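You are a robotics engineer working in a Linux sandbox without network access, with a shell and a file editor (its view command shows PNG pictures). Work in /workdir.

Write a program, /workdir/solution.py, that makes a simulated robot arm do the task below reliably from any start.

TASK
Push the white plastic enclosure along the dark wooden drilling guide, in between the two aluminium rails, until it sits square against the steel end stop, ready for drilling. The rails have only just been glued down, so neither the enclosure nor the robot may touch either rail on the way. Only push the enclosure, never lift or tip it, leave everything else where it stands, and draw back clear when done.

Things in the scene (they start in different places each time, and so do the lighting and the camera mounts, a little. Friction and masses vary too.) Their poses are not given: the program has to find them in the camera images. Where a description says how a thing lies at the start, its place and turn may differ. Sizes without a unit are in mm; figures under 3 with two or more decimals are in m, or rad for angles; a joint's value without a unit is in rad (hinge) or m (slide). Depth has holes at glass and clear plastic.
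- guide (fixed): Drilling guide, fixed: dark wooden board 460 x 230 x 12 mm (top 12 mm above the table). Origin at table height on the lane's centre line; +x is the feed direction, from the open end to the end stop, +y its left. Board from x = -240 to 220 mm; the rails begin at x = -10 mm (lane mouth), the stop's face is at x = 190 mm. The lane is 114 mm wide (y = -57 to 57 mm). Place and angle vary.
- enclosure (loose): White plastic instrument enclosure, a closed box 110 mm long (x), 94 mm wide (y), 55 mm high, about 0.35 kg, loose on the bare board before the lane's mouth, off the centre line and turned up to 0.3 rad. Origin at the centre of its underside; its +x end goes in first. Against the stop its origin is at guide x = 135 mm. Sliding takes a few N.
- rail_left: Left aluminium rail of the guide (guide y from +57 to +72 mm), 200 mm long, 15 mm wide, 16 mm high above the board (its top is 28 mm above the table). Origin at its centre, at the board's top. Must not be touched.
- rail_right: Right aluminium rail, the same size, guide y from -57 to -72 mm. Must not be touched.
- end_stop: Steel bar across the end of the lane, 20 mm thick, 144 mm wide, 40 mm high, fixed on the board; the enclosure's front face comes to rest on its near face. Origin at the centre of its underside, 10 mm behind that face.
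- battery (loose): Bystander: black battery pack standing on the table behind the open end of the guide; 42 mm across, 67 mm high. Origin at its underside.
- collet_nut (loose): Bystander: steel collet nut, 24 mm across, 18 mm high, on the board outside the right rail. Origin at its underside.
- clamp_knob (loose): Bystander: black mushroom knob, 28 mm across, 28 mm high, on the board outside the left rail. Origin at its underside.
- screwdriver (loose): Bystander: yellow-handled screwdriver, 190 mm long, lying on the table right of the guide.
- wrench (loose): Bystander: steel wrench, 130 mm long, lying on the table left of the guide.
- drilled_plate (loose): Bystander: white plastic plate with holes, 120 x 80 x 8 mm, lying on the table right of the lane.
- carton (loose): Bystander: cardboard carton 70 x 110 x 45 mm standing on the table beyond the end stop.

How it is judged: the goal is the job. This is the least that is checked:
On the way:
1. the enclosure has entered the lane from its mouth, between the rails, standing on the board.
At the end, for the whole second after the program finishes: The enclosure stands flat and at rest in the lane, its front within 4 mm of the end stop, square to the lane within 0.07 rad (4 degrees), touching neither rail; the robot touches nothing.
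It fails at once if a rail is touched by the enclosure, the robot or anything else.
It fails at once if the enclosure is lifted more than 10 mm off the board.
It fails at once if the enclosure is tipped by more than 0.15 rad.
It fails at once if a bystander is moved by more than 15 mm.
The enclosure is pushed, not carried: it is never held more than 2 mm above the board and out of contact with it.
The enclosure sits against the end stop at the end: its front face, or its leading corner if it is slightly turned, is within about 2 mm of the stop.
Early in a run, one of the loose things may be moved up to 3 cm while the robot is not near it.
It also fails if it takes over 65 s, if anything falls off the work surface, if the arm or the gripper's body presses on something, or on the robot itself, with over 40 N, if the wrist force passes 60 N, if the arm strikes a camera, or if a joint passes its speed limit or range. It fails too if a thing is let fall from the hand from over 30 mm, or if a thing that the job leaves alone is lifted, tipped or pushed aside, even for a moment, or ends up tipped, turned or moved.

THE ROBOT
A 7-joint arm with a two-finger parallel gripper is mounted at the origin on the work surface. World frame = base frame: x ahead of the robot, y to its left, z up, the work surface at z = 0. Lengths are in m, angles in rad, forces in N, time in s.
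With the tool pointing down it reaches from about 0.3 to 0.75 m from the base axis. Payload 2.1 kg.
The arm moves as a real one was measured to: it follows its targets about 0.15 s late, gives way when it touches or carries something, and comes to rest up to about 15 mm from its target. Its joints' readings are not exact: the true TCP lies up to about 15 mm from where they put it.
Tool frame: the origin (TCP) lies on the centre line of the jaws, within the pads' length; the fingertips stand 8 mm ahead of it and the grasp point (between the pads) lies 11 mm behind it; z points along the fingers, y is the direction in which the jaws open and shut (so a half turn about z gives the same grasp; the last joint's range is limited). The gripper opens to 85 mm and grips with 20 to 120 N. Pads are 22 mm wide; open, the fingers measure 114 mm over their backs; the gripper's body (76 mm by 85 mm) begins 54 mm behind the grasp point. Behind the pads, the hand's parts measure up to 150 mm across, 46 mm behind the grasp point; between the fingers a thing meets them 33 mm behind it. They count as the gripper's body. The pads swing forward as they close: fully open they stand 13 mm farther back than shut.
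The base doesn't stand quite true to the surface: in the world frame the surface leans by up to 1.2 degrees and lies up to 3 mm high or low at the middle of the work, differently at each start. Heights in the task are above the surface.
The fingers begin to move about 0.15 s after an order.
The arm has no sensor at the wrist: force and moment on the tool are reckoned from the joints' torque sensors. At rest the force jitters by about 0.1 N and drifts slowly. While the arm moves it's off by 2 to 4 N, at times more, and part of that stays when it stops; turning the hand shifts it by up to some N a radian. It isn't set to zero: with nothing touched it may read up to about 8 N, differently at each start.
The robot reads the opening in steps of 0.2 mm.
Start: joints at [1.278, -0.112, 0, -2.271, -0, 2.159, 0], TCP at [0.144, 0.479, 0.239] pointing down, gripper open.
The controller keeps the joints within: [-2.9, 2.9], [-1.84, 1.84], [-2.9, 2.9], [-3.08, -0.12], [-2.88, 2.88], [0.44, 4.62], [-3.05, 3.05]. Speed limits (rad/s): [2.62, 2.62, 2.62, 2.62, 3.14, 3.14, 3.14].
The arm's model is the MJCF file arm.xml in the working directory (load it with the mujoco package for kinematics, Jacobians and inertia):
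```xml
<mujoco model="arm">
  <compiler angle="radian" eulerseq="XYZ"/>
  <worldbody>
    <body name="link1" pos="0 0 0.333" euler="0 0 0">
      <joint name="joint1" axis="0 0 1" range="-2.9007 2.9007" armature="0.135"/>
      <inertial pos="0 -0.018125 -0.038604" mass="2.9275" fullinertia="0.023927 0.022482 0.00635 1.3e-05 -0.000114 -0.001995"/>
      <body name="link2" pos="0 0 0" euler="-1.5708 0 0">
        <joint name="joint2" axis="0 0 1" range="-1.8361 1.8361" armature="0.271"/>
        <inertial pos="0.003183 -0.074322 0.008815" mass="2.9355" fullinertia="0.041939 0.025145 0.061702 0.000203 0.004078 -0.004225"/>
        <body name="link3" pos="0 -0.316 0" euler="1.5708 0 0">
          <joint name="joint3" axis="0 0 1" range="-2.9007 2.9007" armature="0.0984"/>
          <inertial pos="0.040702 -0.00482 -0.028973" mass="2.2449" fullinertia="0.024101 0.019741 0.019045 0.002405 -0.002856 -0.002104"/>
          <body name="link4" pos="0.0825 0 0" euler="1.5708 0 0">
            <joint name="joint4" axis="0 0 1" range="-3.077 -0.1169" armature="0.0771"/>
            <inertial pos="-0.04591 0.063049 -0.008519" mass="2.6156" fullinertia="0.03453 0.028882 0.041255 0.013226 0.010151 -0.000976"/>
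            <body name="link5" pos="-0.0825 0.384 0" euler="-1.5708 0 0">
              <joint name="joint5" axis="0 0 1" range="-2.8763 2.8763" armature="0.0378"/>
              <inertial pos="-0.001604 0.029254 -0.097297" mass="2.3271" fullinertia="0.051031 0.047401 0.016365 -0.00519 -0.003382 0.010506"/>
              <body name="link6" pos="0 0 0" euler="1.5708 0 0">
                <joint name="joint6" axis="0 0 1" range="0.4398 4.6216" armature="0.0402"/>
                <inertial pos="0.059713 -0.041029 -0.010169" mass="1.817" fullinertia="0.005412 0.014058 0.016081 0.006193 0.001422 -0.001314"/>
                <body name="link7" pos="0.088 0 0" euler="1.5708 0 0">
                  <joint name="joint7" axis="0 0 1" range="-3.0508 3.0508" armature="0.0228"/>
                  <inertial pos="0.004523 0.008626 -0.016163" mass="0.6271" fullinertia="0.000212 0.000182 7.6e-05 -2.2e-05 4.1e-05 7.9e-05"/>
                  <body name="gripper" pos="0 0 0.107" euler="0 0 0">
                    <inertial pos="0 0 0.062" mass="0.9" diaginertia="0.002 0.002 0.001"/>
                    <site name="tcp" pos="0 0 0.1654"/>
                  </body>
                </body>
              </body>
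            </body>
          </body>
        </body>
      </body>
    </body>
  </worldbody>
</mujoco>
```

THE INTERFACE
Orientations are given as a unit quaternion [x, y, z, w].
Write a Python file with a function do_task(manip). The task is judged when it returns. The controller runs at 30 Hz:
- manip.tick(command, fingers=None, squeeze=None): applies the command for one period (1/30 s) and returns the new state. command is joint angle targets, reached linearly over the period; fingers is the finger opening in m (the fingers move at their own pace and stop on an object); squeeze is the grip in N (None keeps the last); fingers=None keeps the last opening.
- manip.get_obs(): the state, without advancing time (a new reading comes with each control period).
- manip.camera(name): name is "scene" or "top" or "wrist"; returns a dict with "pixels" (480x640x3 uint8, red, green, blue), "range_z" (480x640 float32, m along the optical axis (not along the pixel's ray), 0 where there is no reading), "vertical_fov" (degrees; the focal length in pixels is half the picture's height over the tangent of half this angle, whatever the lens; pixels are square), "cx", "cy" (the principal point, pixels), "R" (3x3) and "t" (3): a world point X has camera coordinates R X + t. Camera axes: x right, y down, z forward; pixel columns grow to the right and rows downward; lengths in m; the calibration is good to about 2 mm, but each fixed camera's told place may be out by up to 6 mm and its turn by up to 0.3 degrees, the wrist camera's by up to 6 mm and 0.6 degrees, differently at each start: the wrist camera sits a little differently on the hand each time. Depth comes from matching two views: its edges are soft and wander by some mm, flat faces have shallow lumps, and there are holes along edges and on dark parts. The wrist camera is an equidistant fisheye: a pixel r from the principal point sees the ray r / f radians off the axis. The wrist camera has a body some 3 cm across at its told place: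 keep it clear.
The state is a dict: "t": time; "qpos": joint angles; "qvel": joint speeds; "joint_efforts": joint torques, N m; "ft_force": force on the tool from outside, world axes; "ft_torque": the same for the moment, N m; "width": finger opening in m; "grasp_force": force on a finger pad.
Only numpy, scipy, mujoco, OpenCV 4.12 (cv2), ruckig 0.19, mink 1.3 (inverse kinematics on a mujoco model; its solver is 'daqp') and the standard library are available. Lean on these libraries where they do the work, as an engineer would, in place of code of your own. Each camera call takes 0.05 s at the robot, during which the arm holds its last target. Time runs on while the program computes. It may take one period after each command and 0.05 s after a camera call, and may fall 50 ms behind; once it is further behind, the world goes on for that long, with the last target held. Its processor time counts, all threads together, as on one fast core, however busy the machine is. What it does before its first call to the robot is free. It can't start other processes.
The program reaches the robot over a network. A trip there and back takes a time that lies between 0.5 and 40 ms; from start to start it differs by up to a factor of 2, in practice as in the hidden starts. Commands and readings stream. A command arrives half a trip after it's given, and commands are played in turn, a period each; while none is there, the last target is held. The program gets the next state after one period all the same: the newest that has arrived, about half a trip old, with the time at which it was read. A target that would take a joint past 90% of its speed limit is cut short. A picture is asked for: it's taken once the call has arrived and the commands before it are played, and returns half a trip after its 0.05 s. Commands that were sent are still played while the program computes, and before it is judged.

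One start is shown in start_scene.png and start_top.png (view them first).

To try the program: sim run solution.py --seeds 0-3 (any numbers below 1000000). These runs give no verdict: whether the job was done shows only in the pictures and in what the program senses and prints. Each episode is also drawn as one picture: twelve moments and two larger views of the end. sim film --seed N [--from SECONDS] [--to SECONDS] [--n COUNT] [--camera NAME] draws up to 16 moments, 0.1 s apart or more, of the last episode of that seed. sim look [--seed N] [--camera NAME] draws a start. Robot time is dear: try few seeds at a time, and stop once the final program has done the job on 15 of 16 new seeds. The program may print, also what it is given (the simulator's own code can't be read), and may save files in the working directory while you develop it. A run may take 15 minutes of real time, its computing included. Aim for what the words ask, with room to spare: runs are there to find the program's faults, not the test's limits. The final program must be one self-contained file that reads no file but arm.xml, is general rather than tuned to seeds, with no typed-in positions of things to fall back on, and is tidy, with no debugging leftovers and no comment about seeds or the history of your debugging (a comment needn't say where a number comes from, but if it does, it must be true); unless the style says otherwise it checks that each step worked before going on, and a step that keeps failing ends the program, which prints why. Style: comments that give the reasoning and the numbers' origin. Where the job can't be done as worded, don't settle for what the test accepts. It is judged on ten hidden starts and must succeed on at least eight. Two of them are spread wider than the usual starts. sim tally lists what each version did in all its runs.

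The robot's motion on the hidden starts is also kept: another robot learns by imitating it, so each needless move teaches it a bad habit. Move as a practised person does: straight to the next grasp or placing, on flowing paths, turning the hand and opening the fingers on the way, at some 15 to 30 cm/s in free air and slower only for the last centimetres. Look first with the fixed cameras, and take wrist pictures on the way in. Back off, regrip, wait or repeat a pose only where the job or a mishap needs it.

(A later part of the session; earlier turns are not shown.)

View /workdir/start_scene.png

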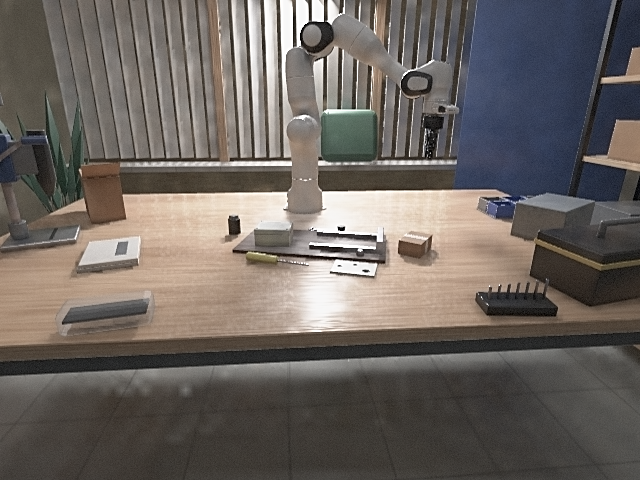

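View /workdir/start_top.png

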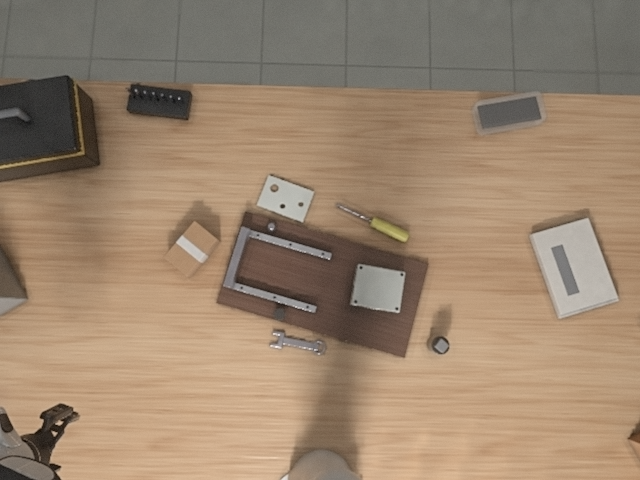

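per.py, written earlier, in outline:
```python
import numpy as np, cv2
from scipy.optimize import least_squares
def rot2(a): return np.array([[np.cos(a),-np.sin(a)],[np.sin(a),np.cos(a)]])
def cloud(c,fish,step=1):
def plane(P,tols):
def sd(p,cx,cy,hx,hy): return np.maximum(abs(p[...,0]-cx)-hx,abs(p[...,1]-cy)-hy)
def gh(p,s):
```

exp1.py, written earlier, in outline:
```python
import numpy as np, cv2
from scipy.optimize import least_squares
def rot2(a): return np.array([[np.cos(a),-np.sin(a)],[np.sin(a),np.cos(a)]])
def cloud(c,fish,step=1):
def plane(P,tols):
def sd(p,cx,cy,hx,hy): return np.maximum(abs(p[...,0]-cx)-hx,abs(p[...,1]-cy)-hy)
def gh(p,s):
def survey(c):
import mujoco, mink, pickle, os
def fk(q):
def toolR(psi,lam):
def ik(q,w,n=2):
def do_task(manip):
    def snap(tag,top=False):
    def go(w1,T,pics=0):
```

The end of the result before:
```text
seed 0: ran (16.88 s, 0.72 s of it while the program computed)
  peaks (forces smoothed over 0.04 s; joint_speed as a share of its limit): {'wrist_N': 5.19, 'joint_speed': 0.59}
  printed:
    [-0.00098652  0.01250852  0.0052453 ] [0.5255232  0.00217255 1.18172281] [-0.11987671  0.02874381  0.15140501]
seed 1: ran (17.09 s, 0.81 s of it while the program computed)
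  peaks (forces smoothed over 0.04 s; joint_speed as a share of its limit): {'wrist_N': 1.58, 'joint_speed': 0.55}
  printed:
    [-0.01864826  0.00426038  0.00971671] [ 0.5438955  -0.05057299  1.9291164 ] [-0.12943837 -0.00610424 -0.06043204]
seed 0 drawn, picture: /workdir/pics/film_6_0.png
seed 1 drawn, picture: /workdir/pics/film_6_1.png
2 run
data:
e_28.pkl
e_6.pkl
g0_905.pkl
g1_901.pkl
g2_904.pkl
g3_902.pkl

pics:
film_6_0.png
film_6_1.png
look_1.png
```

```bash
cd /workdir; cat > v2.py <<'E'
import pickle,sys,numpy as np,cv2
from per import *
for n in ('28','6'):
    d=pickle.load(open(f'data/e_{n}.pkl','rb')); rows=[];co=d['co']
    for f in d['fr']:
        if f['tag'] not in('hover','mid','low','diag'):continue
        W,ok=cloud(f['wrist'],True); h=W[...,2]-W[...,:2]@co[:2]-co[2]
        h=cv2.applyColorMap(np.clip((h+.015)/.11*255,0,255).astype(np.uint8),cv2.COLORMAP_TURBO); h[~ok]=0
        rows.append(np.hstack([f['wrist']['pixels'][...,::-1],h,cv2.resize(f['top']['pixels'][150:390,180:500,::-1],None,fx=2,fy=2)]))
    cv2.imwrite(f'w{n}.png',np.vstack(rows))
E
python v2.py
```

View /workdir/w28.png

View /workdir/w6.png

View /workdir/pics/film_6_0.png

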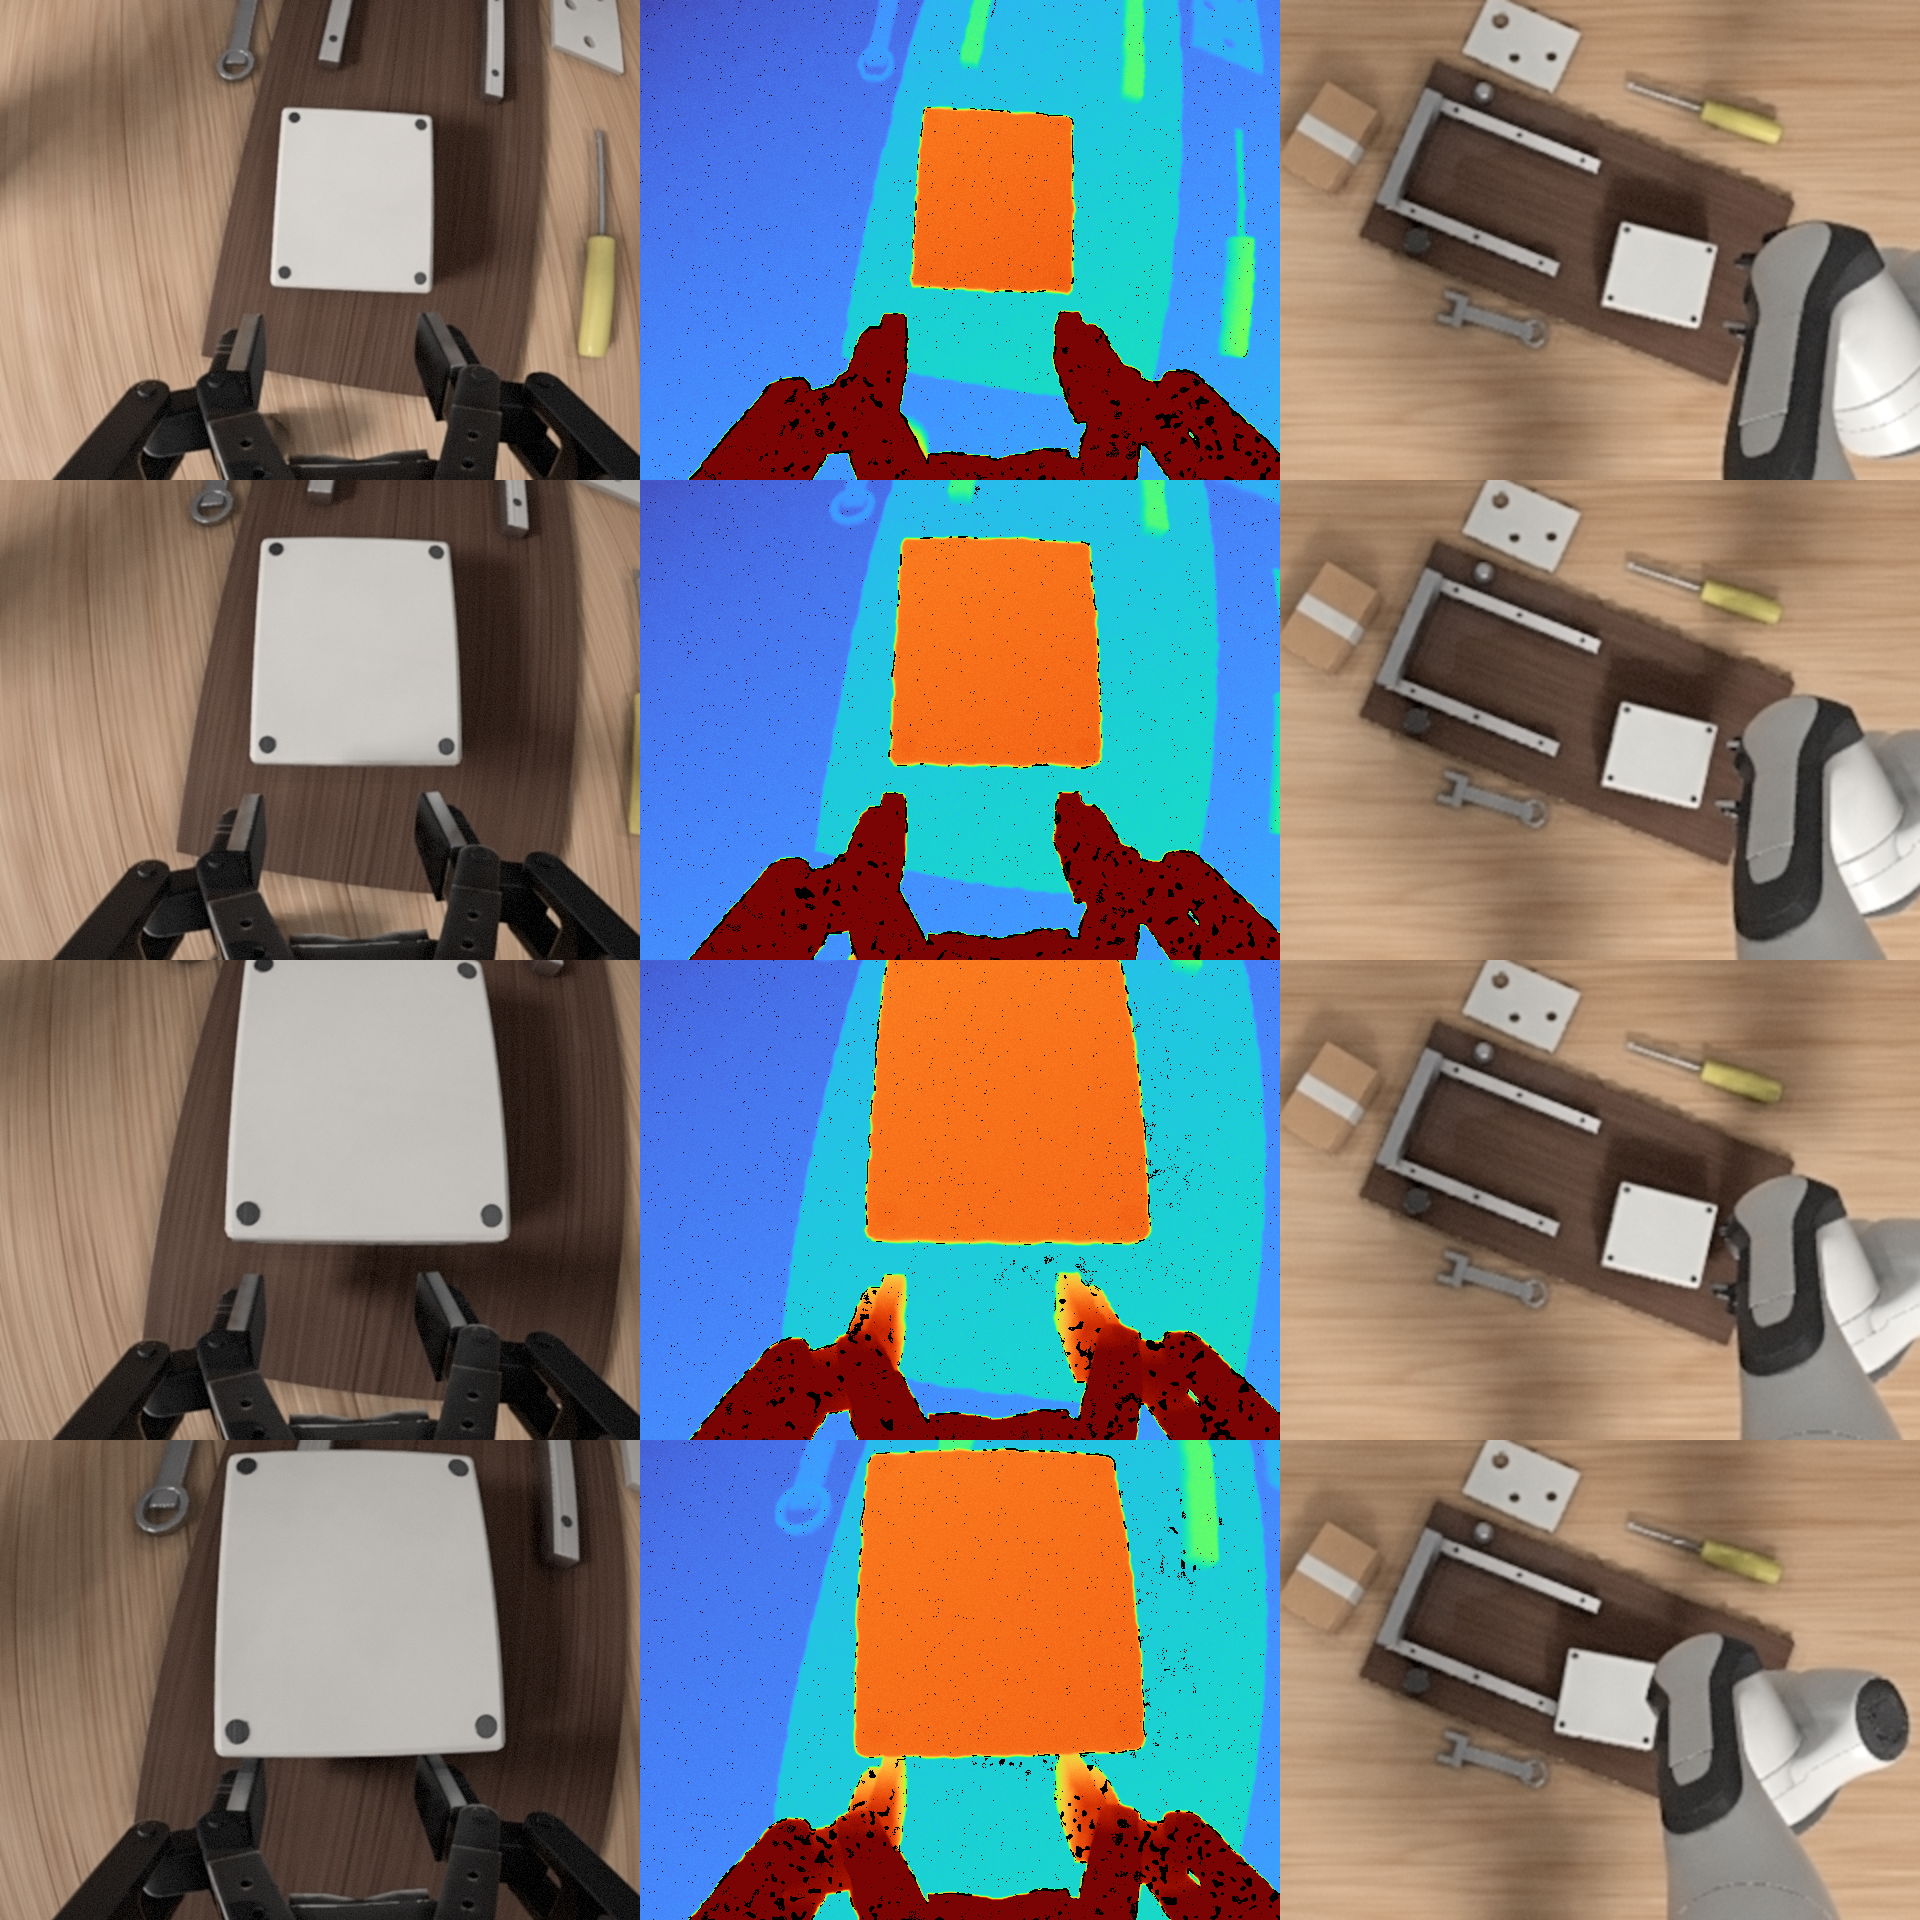

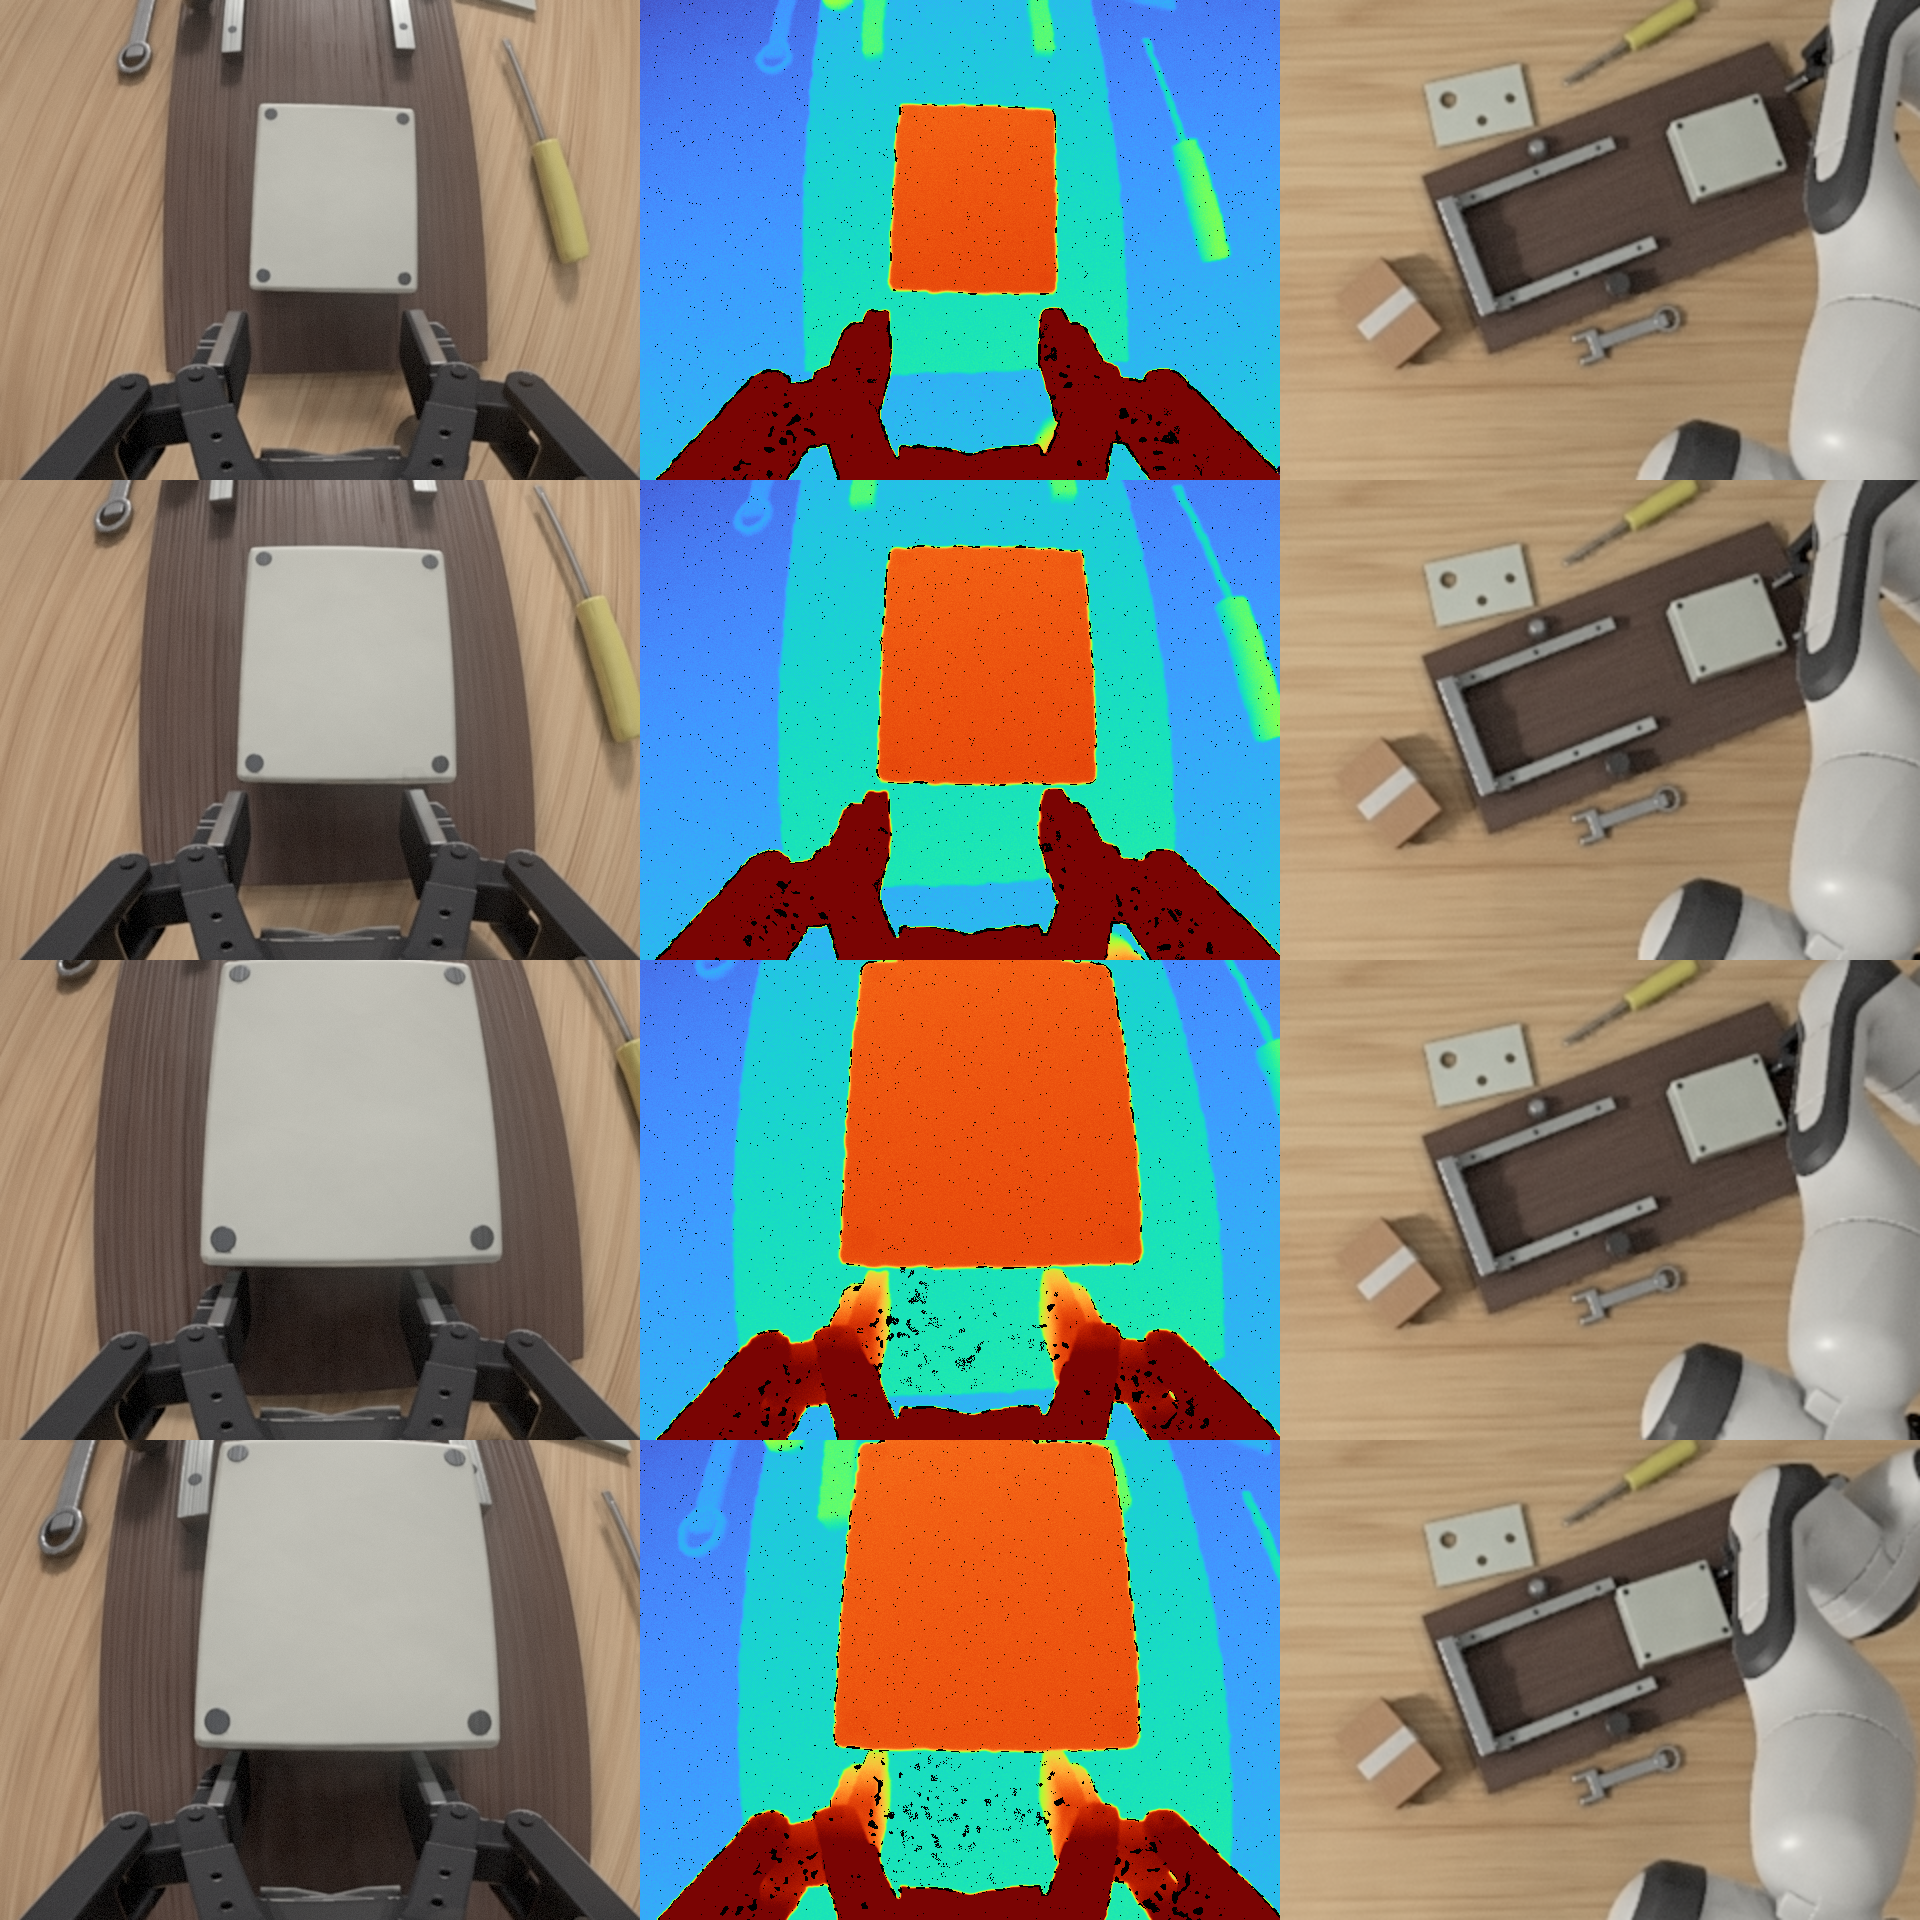

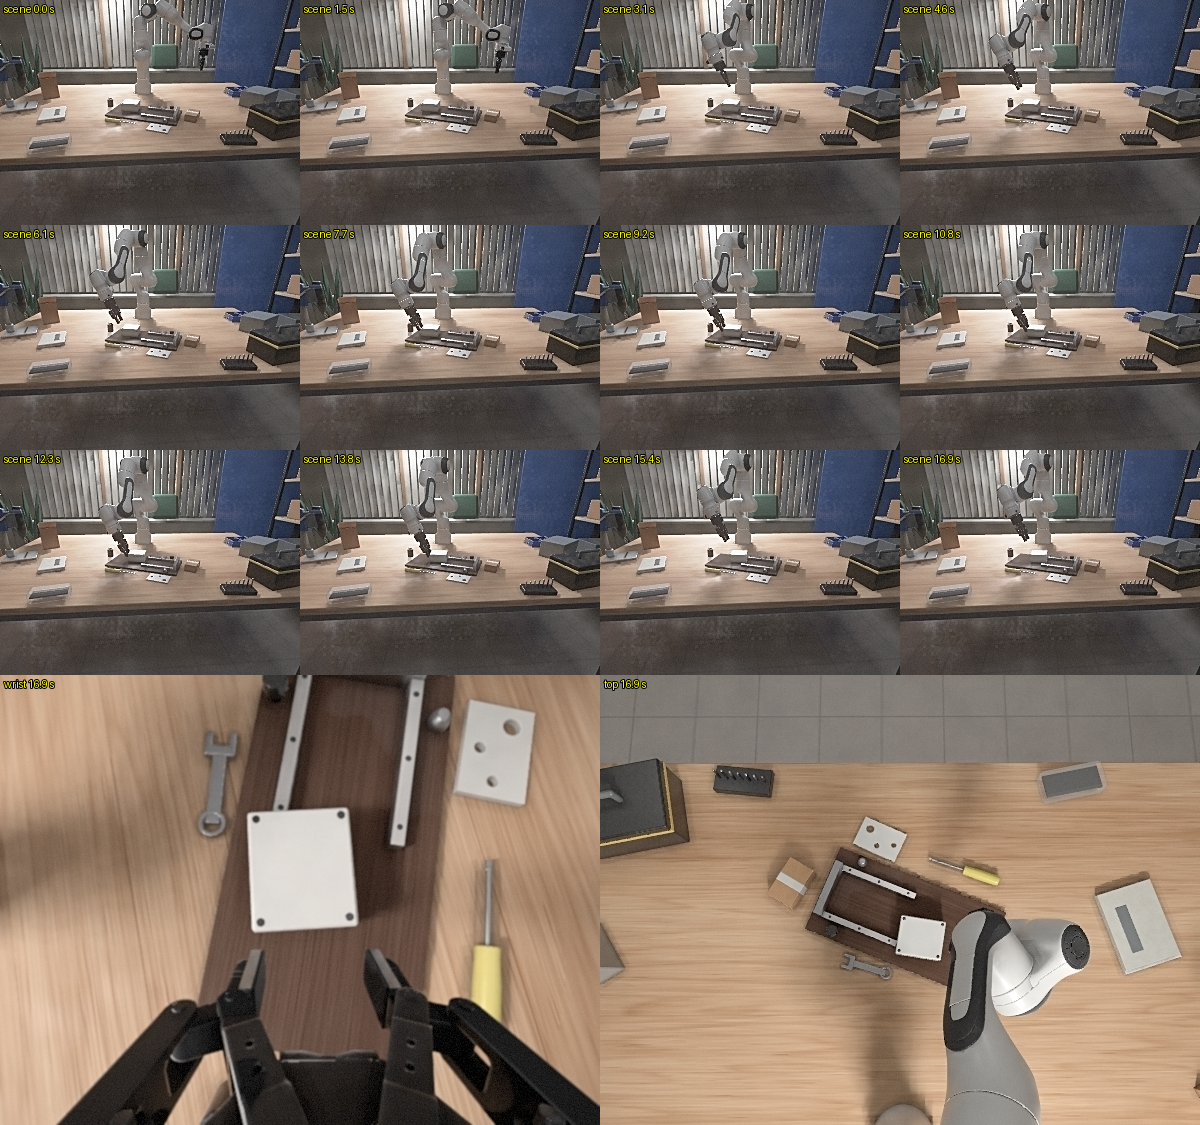

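```bash
cd /workdir; cat > wr.py <<'E'
import numpy as np,cv2,pickle,time
from per import *
from exp1 import fk,toolR
from scipy.spatial.transform import Rotation as Ro
def edge(a,b,n,h,drop,N):
    p=np.linspace(a,b,N); return np.c_[p,np.tile([*n,h,drop],(N,1))]
GE=np.vstack([edge((-.23,s*.115),(.21,s*.115),(0,s),0,.012,60) for s in(1,-1)]+[edge((-.24,-.105),(-.24,.105),(-1,0),0,.012,20)]
 +[edge((-.005,s*.072),(.185,s*.072),(0,s),.016,.016,40) for s in(1,-1)]+[edge((-.01,s*.062),(-.01,s*.068),(-1,0),.016,.008,4) for s in(1,-1)])
BE=np.vstack([edge((-.048,s*.047),(.048,s*.047),(0,s),.055,.03,20) for s in(1,-1)]+[edge((s*.055,-.04),(s*.055,.04),(s,0),.055,.03,16) for s in(1,-1)])
class View:
    def __init__(s,c,G):
        s.c=c; s.f=240/np.tan(np.radians(c['vertical_fov']/2))
        u,v=np.meshgrid((np.arange(640)-c['cx'])/s.f,(np.arange(480)-c['cy'])/s.f); r=np.hypot(u,v);k=np.tan(r)/r
        s.rays=np.stack([u*k,v*k,np.ones_like(u)],-1)
        s.z=c['range_z'].copy(); m=cv2.medianBlur(s.z,5); s.z=np.where(s.z>0,s.z,m); s.z[s.z==0]=np.nan
        s.set(G)
    def set(s,G):
        s.G=G; s.R=s.c['R']@G[:3,:3]; s.t=s.c['R']@G[:3,3]+s.c['t']
    def pts(s,idx): return (s.rays[idx]*s.z[idx][...,None]-s.t)@s.R
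    def h(s,X):
        C=X@s.R.T+s.t; r=np.hypot(C[...,0],C[...,1]); k=s.f*np.arctan2(r,C[...,2])/r
        u=np.rint(C[...,0]*k+s.c['cx']).astype(int);v=np.rint(C[...,1]*k+s.c['cy']).astype(int)
        ok=(u>=0)&(u<640)&(v>=0)&(v<480)
        return np.where(ok,s.pts((v.clip(0,479),u.clip(0,639)))[...,2],np.nan)
    def level(s):
        P=s.pts(np.s_[::6,::6]).reshape(-1,3); P=P[(sd(P,-.01,0,.21,.105)<0)&(abs(P[:,2])<.03)]
        co=plane(P,(.008,.004,.002)); T=np.eye(4); T[:3,:3]=Ro.from_rotvec([co[1],-co[0],0]).as_matrix(); T[2,3]=co[2]; s.set(s.G@T)
    def fit(s,E,x,ranges):
        x=np.array(x,float)
        for rg in ranges:
            R=rot2(x[2]); p=E[:,:2]@R.T+x[:2]; n=E[:,2:4]@R.T; st=.0005 if rg<.01 else .001;d=np.arange(-rg-.003,rg+.003,st);k=int(.003/st)
            X=np.concatenate([p[:,None]+d[None,:,None]*n[:,None],np.broadcast_to(E[:,4,None,None],(len(E),len(d),1))],-1)
            H=s.h(X)-E[:,4,None]; half=-E[:,5,None]/2
            c=(H[:,k:-k-1]>=half)&(H[:,k+1:-k]<half)&(abs(H[:,:-2*k-1])<.004)&(H[:,2*k+1:]<half)
            dd=d[k:-k-1]+st/2; j=np.where(c,abs(dd),9).argmin(1); ok=c.any(1); off=dd[j]
            a=p-x[:2]; J=np.c_[n,a[:,0]*n[:,1]-a[:,1]*n[:,0]][ok]; o=off[ok]; dx=np.zeros(3); w=np.ones(len(o))
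            for _ in range(4):
                dx=np.linalg.solve((J.T*w)@J+np.diag([.5,.5,.002]),(J.T*w)@o); w=1/(1+((J@dx-o)/.0015)**2)
            x+=dx
        res=np.full(len(E),np.nan); res[ok]=o-J@dx
        return x,res
    def box(s):
        P=s.pts(np.s_[::4,::4]); m=cv2.morphologyEx((abs(P[...,2]-.055)<.005).astype(np.uint8),cv2.MORPH_OPEN,np.ones((3,3)))
        n,l,st,_=cv2.connectedComponentsWithStats(m); Q=P[l==1+st[1:,4].argmax()][:,:2]
        c,_,a=cv2.minAreaRect(Q.astype(np.float32)); a=(np.radians(a)+np.pi/4)%(np.pi/2)-np.pi/4
        return s.fit(BE,[*c,a],(.02,.005))
def T2(x):
    T=np.eye(4);T[:2,:2]=rot2(x[2]);T[:2,3]=x[:2];return T
if __name__=='__main__':
  np.set_printoptions(precision=1,suppress=True,linewidth=200)
  for n in('28','6'):
    d=pickle.load(open(f'data/e_{n}.pkl','rb'));co,g=d['co'],d['g']
    G=T2(g);G[2,3]=g[:2]@co[:2]+co[2]+.012;G[:3,:3]=Ro.from_rotvec([co[1],-co[0],0]).as_matrix()@G[:3,:3];G0=G.copy()
    print(d['e']*1e3)
    for f in d['fr']:
        t=time.time();v=View(f['wrist'],G);t1=time.time();v.level();x,r=v.fit(GE,[0,0,0],(.025,.006));G=v.G@T2(x);v.set(G);b,rb=v.box();dt=time.time()-t1
        p,R=fk(f['obs']['qpos']);p=(p-G[:3,3])@G[:3,:3];Rl=G[:3,:3].T@R;dG=np.linalg.inv(G0)@G
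        import warnings;warnings.simplefilter('ignore')
        print(f['tag'][:4].ljust(4),'G',dG[:3,3]*1e3,Ro.from_matrix(dG[:3,:3]).as_rotvec()*1e3,'box',b*1e3,'tcp',p*1e3,'rel',np.r_[(p[:2]-b[:2])@rot2(b[2]),np.arctan2(-Rl[0,1],Rl[1,1])-b[2]]*1e3,np.array([np.nanmean(a) for a in np.split(r,[60,120,140,180,220])+np.split(rb,[20,40,56])])*1e3,int(dt*1e3))
    f=d['fr'][0];W,ok=cloud(f['wrist'],True);p,R=fk(f['obs']['qpos']);P=(W[ok]-p)@R*1e3;P=P[(P[:,2]<25)&(P[:,2]>-30)&(abs(P[:,1])<60)&(abs(P[:,0])<30)]
    im=np.zeros((500,1000),np.uint8)
    im[((P[:,2]+30)*8).astype(int),((P[:,1]+60)*5).astype(int)]=255; im[((P[:,2]+30)*8).astype(int),(650+(P[:,0]+30)*5).astype(int)]=255;im[240]=100;im[:,300]=100;im[:,800]=100;cv2.imwrite(f'f{n}.png',im);print(f['obs']['width'])
    for i,(w,q,o) in enumerate(d['log']):
        if i%9==0 and n=='6': print(round(o['t'],2),(w[:3])*1e3,(fk(o['qpos'])[0]-w[:3])*1e3,(o['qpos']-q)*1e3,o['ft_force'])
  cv2.imwrite('a.png',np.vstack([cv2.imread(f'f{n}.png') for n in('28','6')]))
E
python wr.py
```

View /workdir/a.png

```text
[-119.9   28.7  151.4]
hove G [-15.3  -9.2   2.2] [-15.4  17.7  -4.5] box [-118.9   28.7  140.7] tcp [-191.    29.8  143.1] rel [-71.3  11.2  46.2] [-0.2 -0.4 -0.7 -0.7  0.   1.7 -0.7 -1.  -0.8 -0.7] 21
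mid  G [-14.6  -8.6   1.6] [-14.1  18.   -1.9] box [-119.2   28.8  131.1] tcp [-192.2   28.    82.9] rel [-72.6   8.7  22.6] [-0.4 -0.2 -1.2 -0.3 -0.6  1.7 -1.2 -1.  -0.8 -0.9] 10
low  G [-13.7  -8.1   1.2] [-14.3  17.8  -1.4] box [-118.5   29.   133.9] tcp [-192.8   29.5   31.4] rel [-73.5  10.5  18.1] [-0.4 -0.4 -0.5  nan  nan  3.1 -1.3 -1.3  nan -0. ] 10
touc G [-15.9  -8.3   1.8] [-14.2  17.2  -0.6] box [-102.6   30.   177.2] tcp [-164.9   27.7   30.3] rel [-61.7   8.7  -8. ] [-0.5 -0.4  nan  nan -0.2  0.2 -1.1 -1.4 -1.  -1.2] 9
mv   G [-16.2  -8.2   1.9] [-14.3  16.6  -1.5] box [-102.2   29.9  182.2] tcp [-164.6   27.5   30.3] rel [-61.8   8.9 -12.4] [-0.4 -0.4  nan  nan -0.  -0.  -1.2 -1.3 -1.  -1.1] 9
mv   G [-15.4  -8.1   1.9] [-14.   16.8   0.3] box [-99.6  30.2 173.6] tcp [-160.3   28.    29.8] rel [-60.2   8.3  -3.2] [-0.6 -0.4  nan  nan -0.2 -0.  -1.1 -1.5 -1.  -1.3] 9
mv   G [-15.4  -8.2   2.1] [-14.3  16.7   1. ] box [-89.6  31.8 183.7] tcp [-150.2   29.3   29.3] rel [-60.    8.6  -7.6] [-0.5 -0.4  nan -0.7 -0.2 -0.  -1.2 -1.4 -0.9 -1.1] 9
mv   G [-15.1  -8.3   2.4] [-14.8  16.6   0.5] box [-80.6  33.6 186.8] tcp [-141.4   30.7   29.2] rel [-60.3   8.5  -5.4] [-0.5 -0.1  nan -0.5 -0.8 -0.1 -1.1 -1.4 -1.1 -1.5] 9
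mv   G [-15.2  -8.3   2.5] [-14.9  16.    1. ] box [-76.4  34.6 188.2] tcp [-138.3   31.3   29.2] rel [-61.5   8.3  -7.5] [-0.5 -0.3  nan -0.4 -0.2 -0.  -1.4 -1.3 -1.  -1.3] 9
push G [-14.8  -8.2   2.5] [-14.8  16.2   0.9] box [-76.5  34.5 190.6] tcp [-138.6   31.3   29.2] rel [-61.6   8.6  -9.9] [-0.5 -0.3  nan -0.7 -0.4  0.  -1.3 -1.3 -1.1 -1.3] 9
mv   G [-14.8  -8.3   2.5] [-14.4  15.6   0. ] box [-76.3  34.6 192.3] tcp [-138.5   31.2   29.2] rel [-61.7   8.5 -10.7] [-0.4 -0.2  nan -0.7 -0.3 -0.  -1.3 -1.2 -1.1 -1.1] 9
mv   G [-14.9  -8.3   2.6] [-14.8  15.9   0.4] box [-72.9  34.6 190.8] tcp [-134.    31.    29.2] rel [-60.7   8.1  -8.3] [-0.5 -0.2  nan -0.2 -0.5 -0.  -1.3 -1.3 -1.  -1.2] 9
mv   G [-14.3  -8.4   2.8] [-15.2  15.6  -0.1] box [-66.2  33.9 194.5] tcp [-126.8   30.1   29.3] rel [-60.2   8.  -11. ] [-0.5 -0.4  nan -0.3 -0.1 -0.  -1.4 -1.3 -1.  -1.3] 9
mv   G [-13.8  -8.5   3. ] [-15.1  14.8   0.1] box [-59.9  33.  194.9] tcp [-121.7   29.    29.3] rel [-61.4   8.  -11.9] [-0.5 -0.3  nan -0.7 -0.4 -0.  -1.3 -1.3 -1.  -1.4] 9
mv   G [-14.2  -8.5   3. ] [-15.5  14.4   1. ] box [-59.   32.8 198.4] tcp [-121.2   28.9   29.3] rel [-61.8   8.4 -16. ] [-0.6 -0.3  nan -0.3 -0.4  0.  -1.2 -1.2 -1.  -1.1] 9
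diag G [-14.1  -8.5   3. ] [-15.3  14.6   0.9] box [-59.   32.8 196.8] tcp [-121.2   28.9   29.3] rel [-61.8   8.3 -14.3] [-0.5 -0.3  nan -0.1 -0.2  0.  -1.2 -1.3 -0.9 -1.1] 9
0.055998
[-129.4   -6.1  -60.4]
hove G [-22.5   0.    2.6] [-7.  34.7 -7.4] box [-130.5   -5.2  -60.8] tcp [-198.8    1.6  135.8] rel [-68.6   2.6  28.9] [-0.1 -0.   0.4  0.8  0.3  nan -0.7 -0.6 -0.5 -0.5] 9
mid  G [-23.4  -0.    2.6] [-6.4 35.1 -8.6] box [-128.3   -5.3  -48.8] tcp [-193.2    3.7   77.4] rel [-65.2   5.8   7.5] [-0.3 -0.3 -1.1  0.1  0.3  1.7 -0.6 -0.7 -0.5 -0.5] 8
low  G [-20.9   0.2   2.6] [-6.2 34.9 -7.4] box [-129.1   -5.4  -55.5] tcp [-194.2    3.3   25. ] rel [-65.5   5.1   1.1] [-0.2 -0.1 -0.   nan  nan  nan -0.9 -0.9  nan  0. ] 9
touc G [-20.7   0.1   3.1] [-6.6 34.6 -6.8] box [-107.6   -8.6  -46.1] tcp [-171.4   -2.5   22.5] rel [-64.1   3.1  -2. ] [-0.2 -0.2  0.1  nan  nan  nan -0.8 -0.9  nan -0. ] 9
mv   G [-20.5  -0.1   3. ] [-6.4 35.  -7.6] box [-107.8   -8.6  -46.9] tcp [-171.5   -2.4   22.5] rel [-63.9   3.2  -0.9] [-0.2 -0.2  0.1  nan  nan  nan -0.9 -0.8  nan  0. ] 9
mv   G [-24.3   0.1   3.3] [-6.6 34.3 -6.7] box [-100.7   -8.4  -44.7] tcp [-163.    -2.7   22.5] rel [-62.4   2.9  -3. ] [-0.1 -0.1 -3.7  nan  nan  0.4 -0.9 -0.9  nan  0. ] 9
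mv   G [-23.6  -0.3   3.5] [-7.1 34.3 -8.1] box [-92.  -9. -40.] tcp [-153.7   -3.5   22.5] rel [-61.9   3.   -3.1] [-0.2 -0.2  nan -0.2  nan -0.  -0.9 -1.   nan  0. ] 9
mv   G [-23.3  -0.2   3.7] [-7.4 34.  -7.9] box [-82.4  -9.3 -36.9] tcp [-144.9   -3.7   22.5] rel [-62.6   3.3  -4.3] [-0.2 -0.3  nan -0.1  nan  0.  -0.8 -0.9  nan -0. ] 9
mv   G [-23.5  -0.3   3.9] [-7.3 33.5 -7.8] box [-77.5  -8.9 -39.9] tcp [-141.1   -3.3   22.6] rel [-63.8   3.1  -1.5] [-0.2 -0.2  nan -0.4  nan -0.  -0.9 -1.   nan  0. ] 9
push G [-24.1  -0.3   3.8] [-7.2 34.7 -8.1] box [-76.7  -8.8 -38.7] tcp [-140.4   -3.3   22.6] rel [-63.9   3.1  -2.8] [-0.2 -0.2  nan -0.4  nan  0.  -1.  -0.9  nan  0. ] 9
mv   G [-24.1  -0.2   3.8] [-7.6 34.3 -7.7] box [-76.6  -8.8 -40.3] tcp [-140.1   -3.1   22.6] rel [-63.8   3.1  -1.9] [-0.1 -0.1  nan -0.3  nan  0.  -1.  -1.1  nan -0. ] 9
mv   G [-24.2  -0.1   3.9] [-7.9 33.8 -6.8] box [-73.8  -8.1 -41.6] tcp [-136.5   -1.7   22.6] rel [-62.9   3.7  -2.5] [-0.1 -0.2  nan -0.2  nan -0.  -0.9 -1.   nan  0. ] 9
mv   G [-23.1  -0.2   4. ] [-7.8 33.9 -7.8] box [-68.   -5.  -44.6] tcp [-130.3    1.6   22.7] rel [-62.6   3.9  -0.4] [-0.2 -0.1  nan  0.1 -0.2 -0.1 -1.  -0.9  nan  0. ] 9
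mv   G [-23.   -0.2   4.2] [-7.6 33.7 -6.8] box [-60.7  -1.5 -54.1] tcp [-123.6    5.6   22.9] rel [-63.2   3.7   6. ] [-0.1 -0.1  nan  0.1  0.1  0.  -1.  -1.   nan  0. ] 9
mv   G [-23.3  -0.2   4.3] [-7.9 34.  -8.2] box [-56.8   0.1 -60.7] tcp [-120.5    7.3   23.3] rel [-64.    3.3  12.5] [-0.2 -0.1  nan  0.1  0.1  0.  -0.9 -1.   nan  0. ] 9
diag G [-23.   -0.2   4.3] [-7.9 33.9 -7.2] box [-56.7   0.3 -60.2] tcp [-120.6    7.5   23.3] rel [-64.3   3.4  10.6] [-0.2 -0.2  nan -0.   0.1  0.2 -0.9 -0.9  nan -0. ] 9
0.055998
0.9 [144.3 478.7 237.9] [-0.  0.  0.] [-0.   1.9  0.1  2.8  0.  -3.6 -0. ] [-0.3 -3.9 -1.3]
1.2 [149.8 470.3 237. ] [-5.5  8.1  0.3] [ 15.4  16.8   0.   19.4  -0.1  -1.6 -13.8] [-0.2 -3.6 -0.4]
1.5 [176.1 430.  232.6] [-15.7  33.4  -2.8] [ 59.5  73.8  -3.2  71.3  -2.6  10.3 -62.5] [-0.5 -2.4 -0.7]
1.8 [229.  348.8 223.9] [-23.7  56.3  -1.4] [129.4  97.3 -11.8  90.8 -14.4  28.7 -85.4] [-2.5 -1.7 -2. ]
2.1 [304.5 233.  211.3] [-29.9  65.7   2.2] [213.8  37.8 -24.1  37.2 -35.8  37.2 -74.6] [-2.7 -2.5 -1.6]
2.4 [392.   98.7 196.8] [-38.3  62.6   6.5] [ 236.5 -112.9  -32.1 -103.5  -54.    61.8  -85.8] [-3.9 -2.7 -1.2]
2.7 [478.  -33.2 182.6] [-45.6  54.5  11.7] [ 182.4 -222.6  -33.2 -244.2  -68.8  124.3 -129.8] [-7.3 -1.2 -0.7]
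3.0 [ 549.2 -142.4  170.8] [-39.4  39.8   5.6] [ 120.2 -203.5  -32.5 -278.6  -70.3  157.  -152.1] [-7.4 -1.7 -1.5]
3.3 [ 596.3 -214.6  163. ] [-28.3  21.6  -0.5] [  68.9 -156.4  -27.1 -245.2  -53.2  140.7 -132.4] [-8.9 -0.9 -0.6]
3.6 [ 617.  -246.4  159.6] [-14.    4.7  -4. ] [  31.2  -88.8  -19.2 -152.2  -30.2   96.3  -79.8] [-6.7  0.4 -1. ]
3.9 [ 620.  -250.9  159.1] [-3.  -4.9 -6. ] [ 13.8 -25.  -15.  -52.9 -15.9  51.4 -34.5] [-8.7  2.1  0.1]
4.2 [ 620.  -250.9  159.1] [-1.1 -4.5 -4.9] [ 13.4 -16.2 -13.5 -35.4 -15.3  40.3 -25. ] [-8.6  2.3 -0.9]
4.62 [ 620.  -250.9  157.9] [-1.2 -4.4 -3.7] [ 13.3 -17.1 -13.5 -33.9 -15.4  37.7 -24.1] [-9.   2.4 -1.3]
4.92 [ 620.  -250.9  136.5] [-2.6 -3.7 11.9] [ 12.  -28.2 -13.5 -13.1 -16.9  -1.6 -13.2] [-8.5  0.8  0.4]
5.22 [ 620.  -250.9  106.4] [-6.6 -1.9 12. ] [ 10.1 -16.4 -13.2   7.  -19.4 -36.9   1.3] [-6.8  2.9  0.5]
5.53 [ 620.  -250.9   99.1] [-5.5 -2.1 -2.9] [  9.7   7.9 -11.5  10.4 -18.4 -18.3   4.7] [-7.7  1.1  0.3]
5.83 [ 620.  -250.9   99.1] [-5.  -2.3 -3.2] [  9.7   8.4 -11.5  10.3 -17.7 -16.2   4.7] [-8.5  0.8  0.8]
6.25 [ 620.  -250.9   98.1] [-5.  -2.3 -2.2] [  9.7   7.1 -11.5  10.8 -17.8 -17.8   5.1] [-9.3  1.3  0.8]
6.55 [ 620.  -250.9   79.1] [-4.8 -2.5 13.6] [  8.6 -13.6 -11.4  16.  -19.9 -42.1  13.6] [-7.   2.4  1.1]
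6.85 [ 620.  -250.9   52.5] [-5.6 -2.1 10.6] [  7.1 -12.1  -8.9  10.6 -22.  -37.7  23.8] [-7.6  3.1 -0.7]
7.15 [ 620.  -250.9   46.1] [-5.6 -2.  -2.3] [  6.8   6.8  -8.    9.8 -20.1 -18.4  20.4] [-7.8  0.4 -0.1]
7.45 [ 620.  -250.9   46.1] [-5.1 -2.1 -2.6] [  6.8   7.2  -7.9   9.8 -19.4 -16.5  20.3] [-8.6  0.4  0.4]
7.88 [ 619.8 -250.4   46.1] [-5.  -2.6 -2.6] [  6.3   8.7  -7.9  12.5 -19.7 -17.8  20.2] [-8.2  0.5  0.7]
8.18 [ 617.  -241.2   46.2] [-1.1 -9.5 -2.5] [ -3.9  35.4  -4.4  60.6 -23.8 -40.7  18.9] [-6.9  0.5  1.8]
8.47 [ 613.  -228.2   46.3] [  3.5 -12.2  -5.7] [-10.2  60.6   0.9  96.4 -25.5 -53.2  16.4] [-7.9  0.4  1.3]
8.78 [ 612.  -225.1   46.3] [ 1.5 -4.9 -5.6] [ -1.5  40.5   1.   60.1 -23.  -35.7  15.8] [-7.4  1.7 -0.5]
9.07 [ 612.  -225.1   46.3] [ 0.5 -4.4 -5.5] [ -1.3  34.1   1.   48.9 -22.  -29.2  15.7] [-7.9  1.   0.1]
9.5 [ 612.  -224.9   46.3] [ 0.6 -4.5 -5.5] [ -1.5  34.5   1.   49.6 -22.  -29.5  15.7] [-7.8  1.1  0.4]
9.87 [ 610.8 -221.1   46.4] [ 1.2 -7.6 -5.5] [ -5.6  41.6   1.   62.2 -23.1 -36.   14.9] [-8.8  0.4  0.3]
10.23 [ 608.1 -212.3   46.5] [ 2.2 -9.2 -5.7] [ -7.3  48.1   1.   73.2 -25.  -42.9  12.7] [-6.5 -0.4 -0.7]
10.6 [ 605.3 -203.1   46.6] [ 2.1 -8.3 -5.8] [ -6.6  46.1   1.   69.  -24.7 -41.5  10.2] [-5.9  1.7 -1.1]
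10.97 [ 603.9 -198.6   46.6] [ 0.9 -5.8 -5.8] [ -4.1  38.    1.   54.1 -23.1 -34.2   8.9] [-5.8  1.1 -0.9]
11.33 [ 603.8 -198.3   46.6] [ 0.1 -4.9 -5.7] [ -3.2  33.1   1.   45.5 -21.8 -29.3   8.8] [-5.8  0.4 -1.3]
11.63 [ 603.8 -198.3   46.6] [ 0.1 -4.9 -5.7] [ -3.2  32.9   0.9  45.2 -21.7 -29.1   8.8] [-5.6  0.4 -1.2]
12.06 [ 603.3 -197.9   46.6] [ 0.6 -5.3 -5.7] [ -3.6  34.9   1.   48.8 -22.1 -30.6   9.1] [-5.6  0.3 -1.1]
12.43 [ 599.6 -194.5   46.7] [ 3.1 -7.2 -5.8] [ -5.2  44.8   1.   65.9 -23.1 -38.4  11.3] [-6.4  0.2  0.4]
12.79 [ 593.3 -188.9   46.8] [ 4.5 -7.9 -5.9] [ -5.7  50.    1.   74.6 -24.3 -43.   14.7] [-8.4  1.1  0.7]
13.16 [ 588.2 -184.3   47. ] [ 3.4 -6.8 -5.8] [ -4.8  44.8   1.   65.2 -24.3 -39.5  17.5] [-7.5 -0.3  0. ]
13.53 [ 586.5 -182.7   47. ] [ 0.9 -5.  -5.6] [ -3.5  34.6   1.   47.7 -23.2 -31.7  18.3] [-5.9  1.3  1. ]
13.89 [ 586.5 -182.7   47. ] [ 0.2 -4.6 -5.4] [ -3.3  31.3   1.   42.3 -22.6 -28.8  18.3] [-6.   1.5 -0.1]
14.32 [ 586.5 -182.7   47. ] [ 0.2 -4.6 -5.5] [ -3.3  31.4   1.   42.3 -22.6 -28.7  18.3] [-6.1  1.5 -0.1]
14.62 [ 586.9 -184.2   55.6] [  0.2  -3.3 -13.1] [ -0.8  41.4   1.   37.9 -19.3 -13.1  14.1] [-6.6  2.4 -0.7]
14.92 [ 588.6 -189.5   87.2] [  5.6  -1.2 -27.5] [ 8.1 52.5  1.  16.1 -7.9 46.  -1.1] [-9.4  3.2  0.1]
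15.22 [ 590.7 -196.5  128.2] [  4.9   0.9 -27.7] [  8.7  31.1   0.7 -22.3   4.7  74.4 -20.7] [-7.5  1.5 -2. ]
15.52 [ 592.1 -201.   155. ] [  4.9   0.8 -15.3] [  4.9   9.   -0.2 -26.9  11.6  58.5 -30.1] [-8.4  0.5 -1.2]
```

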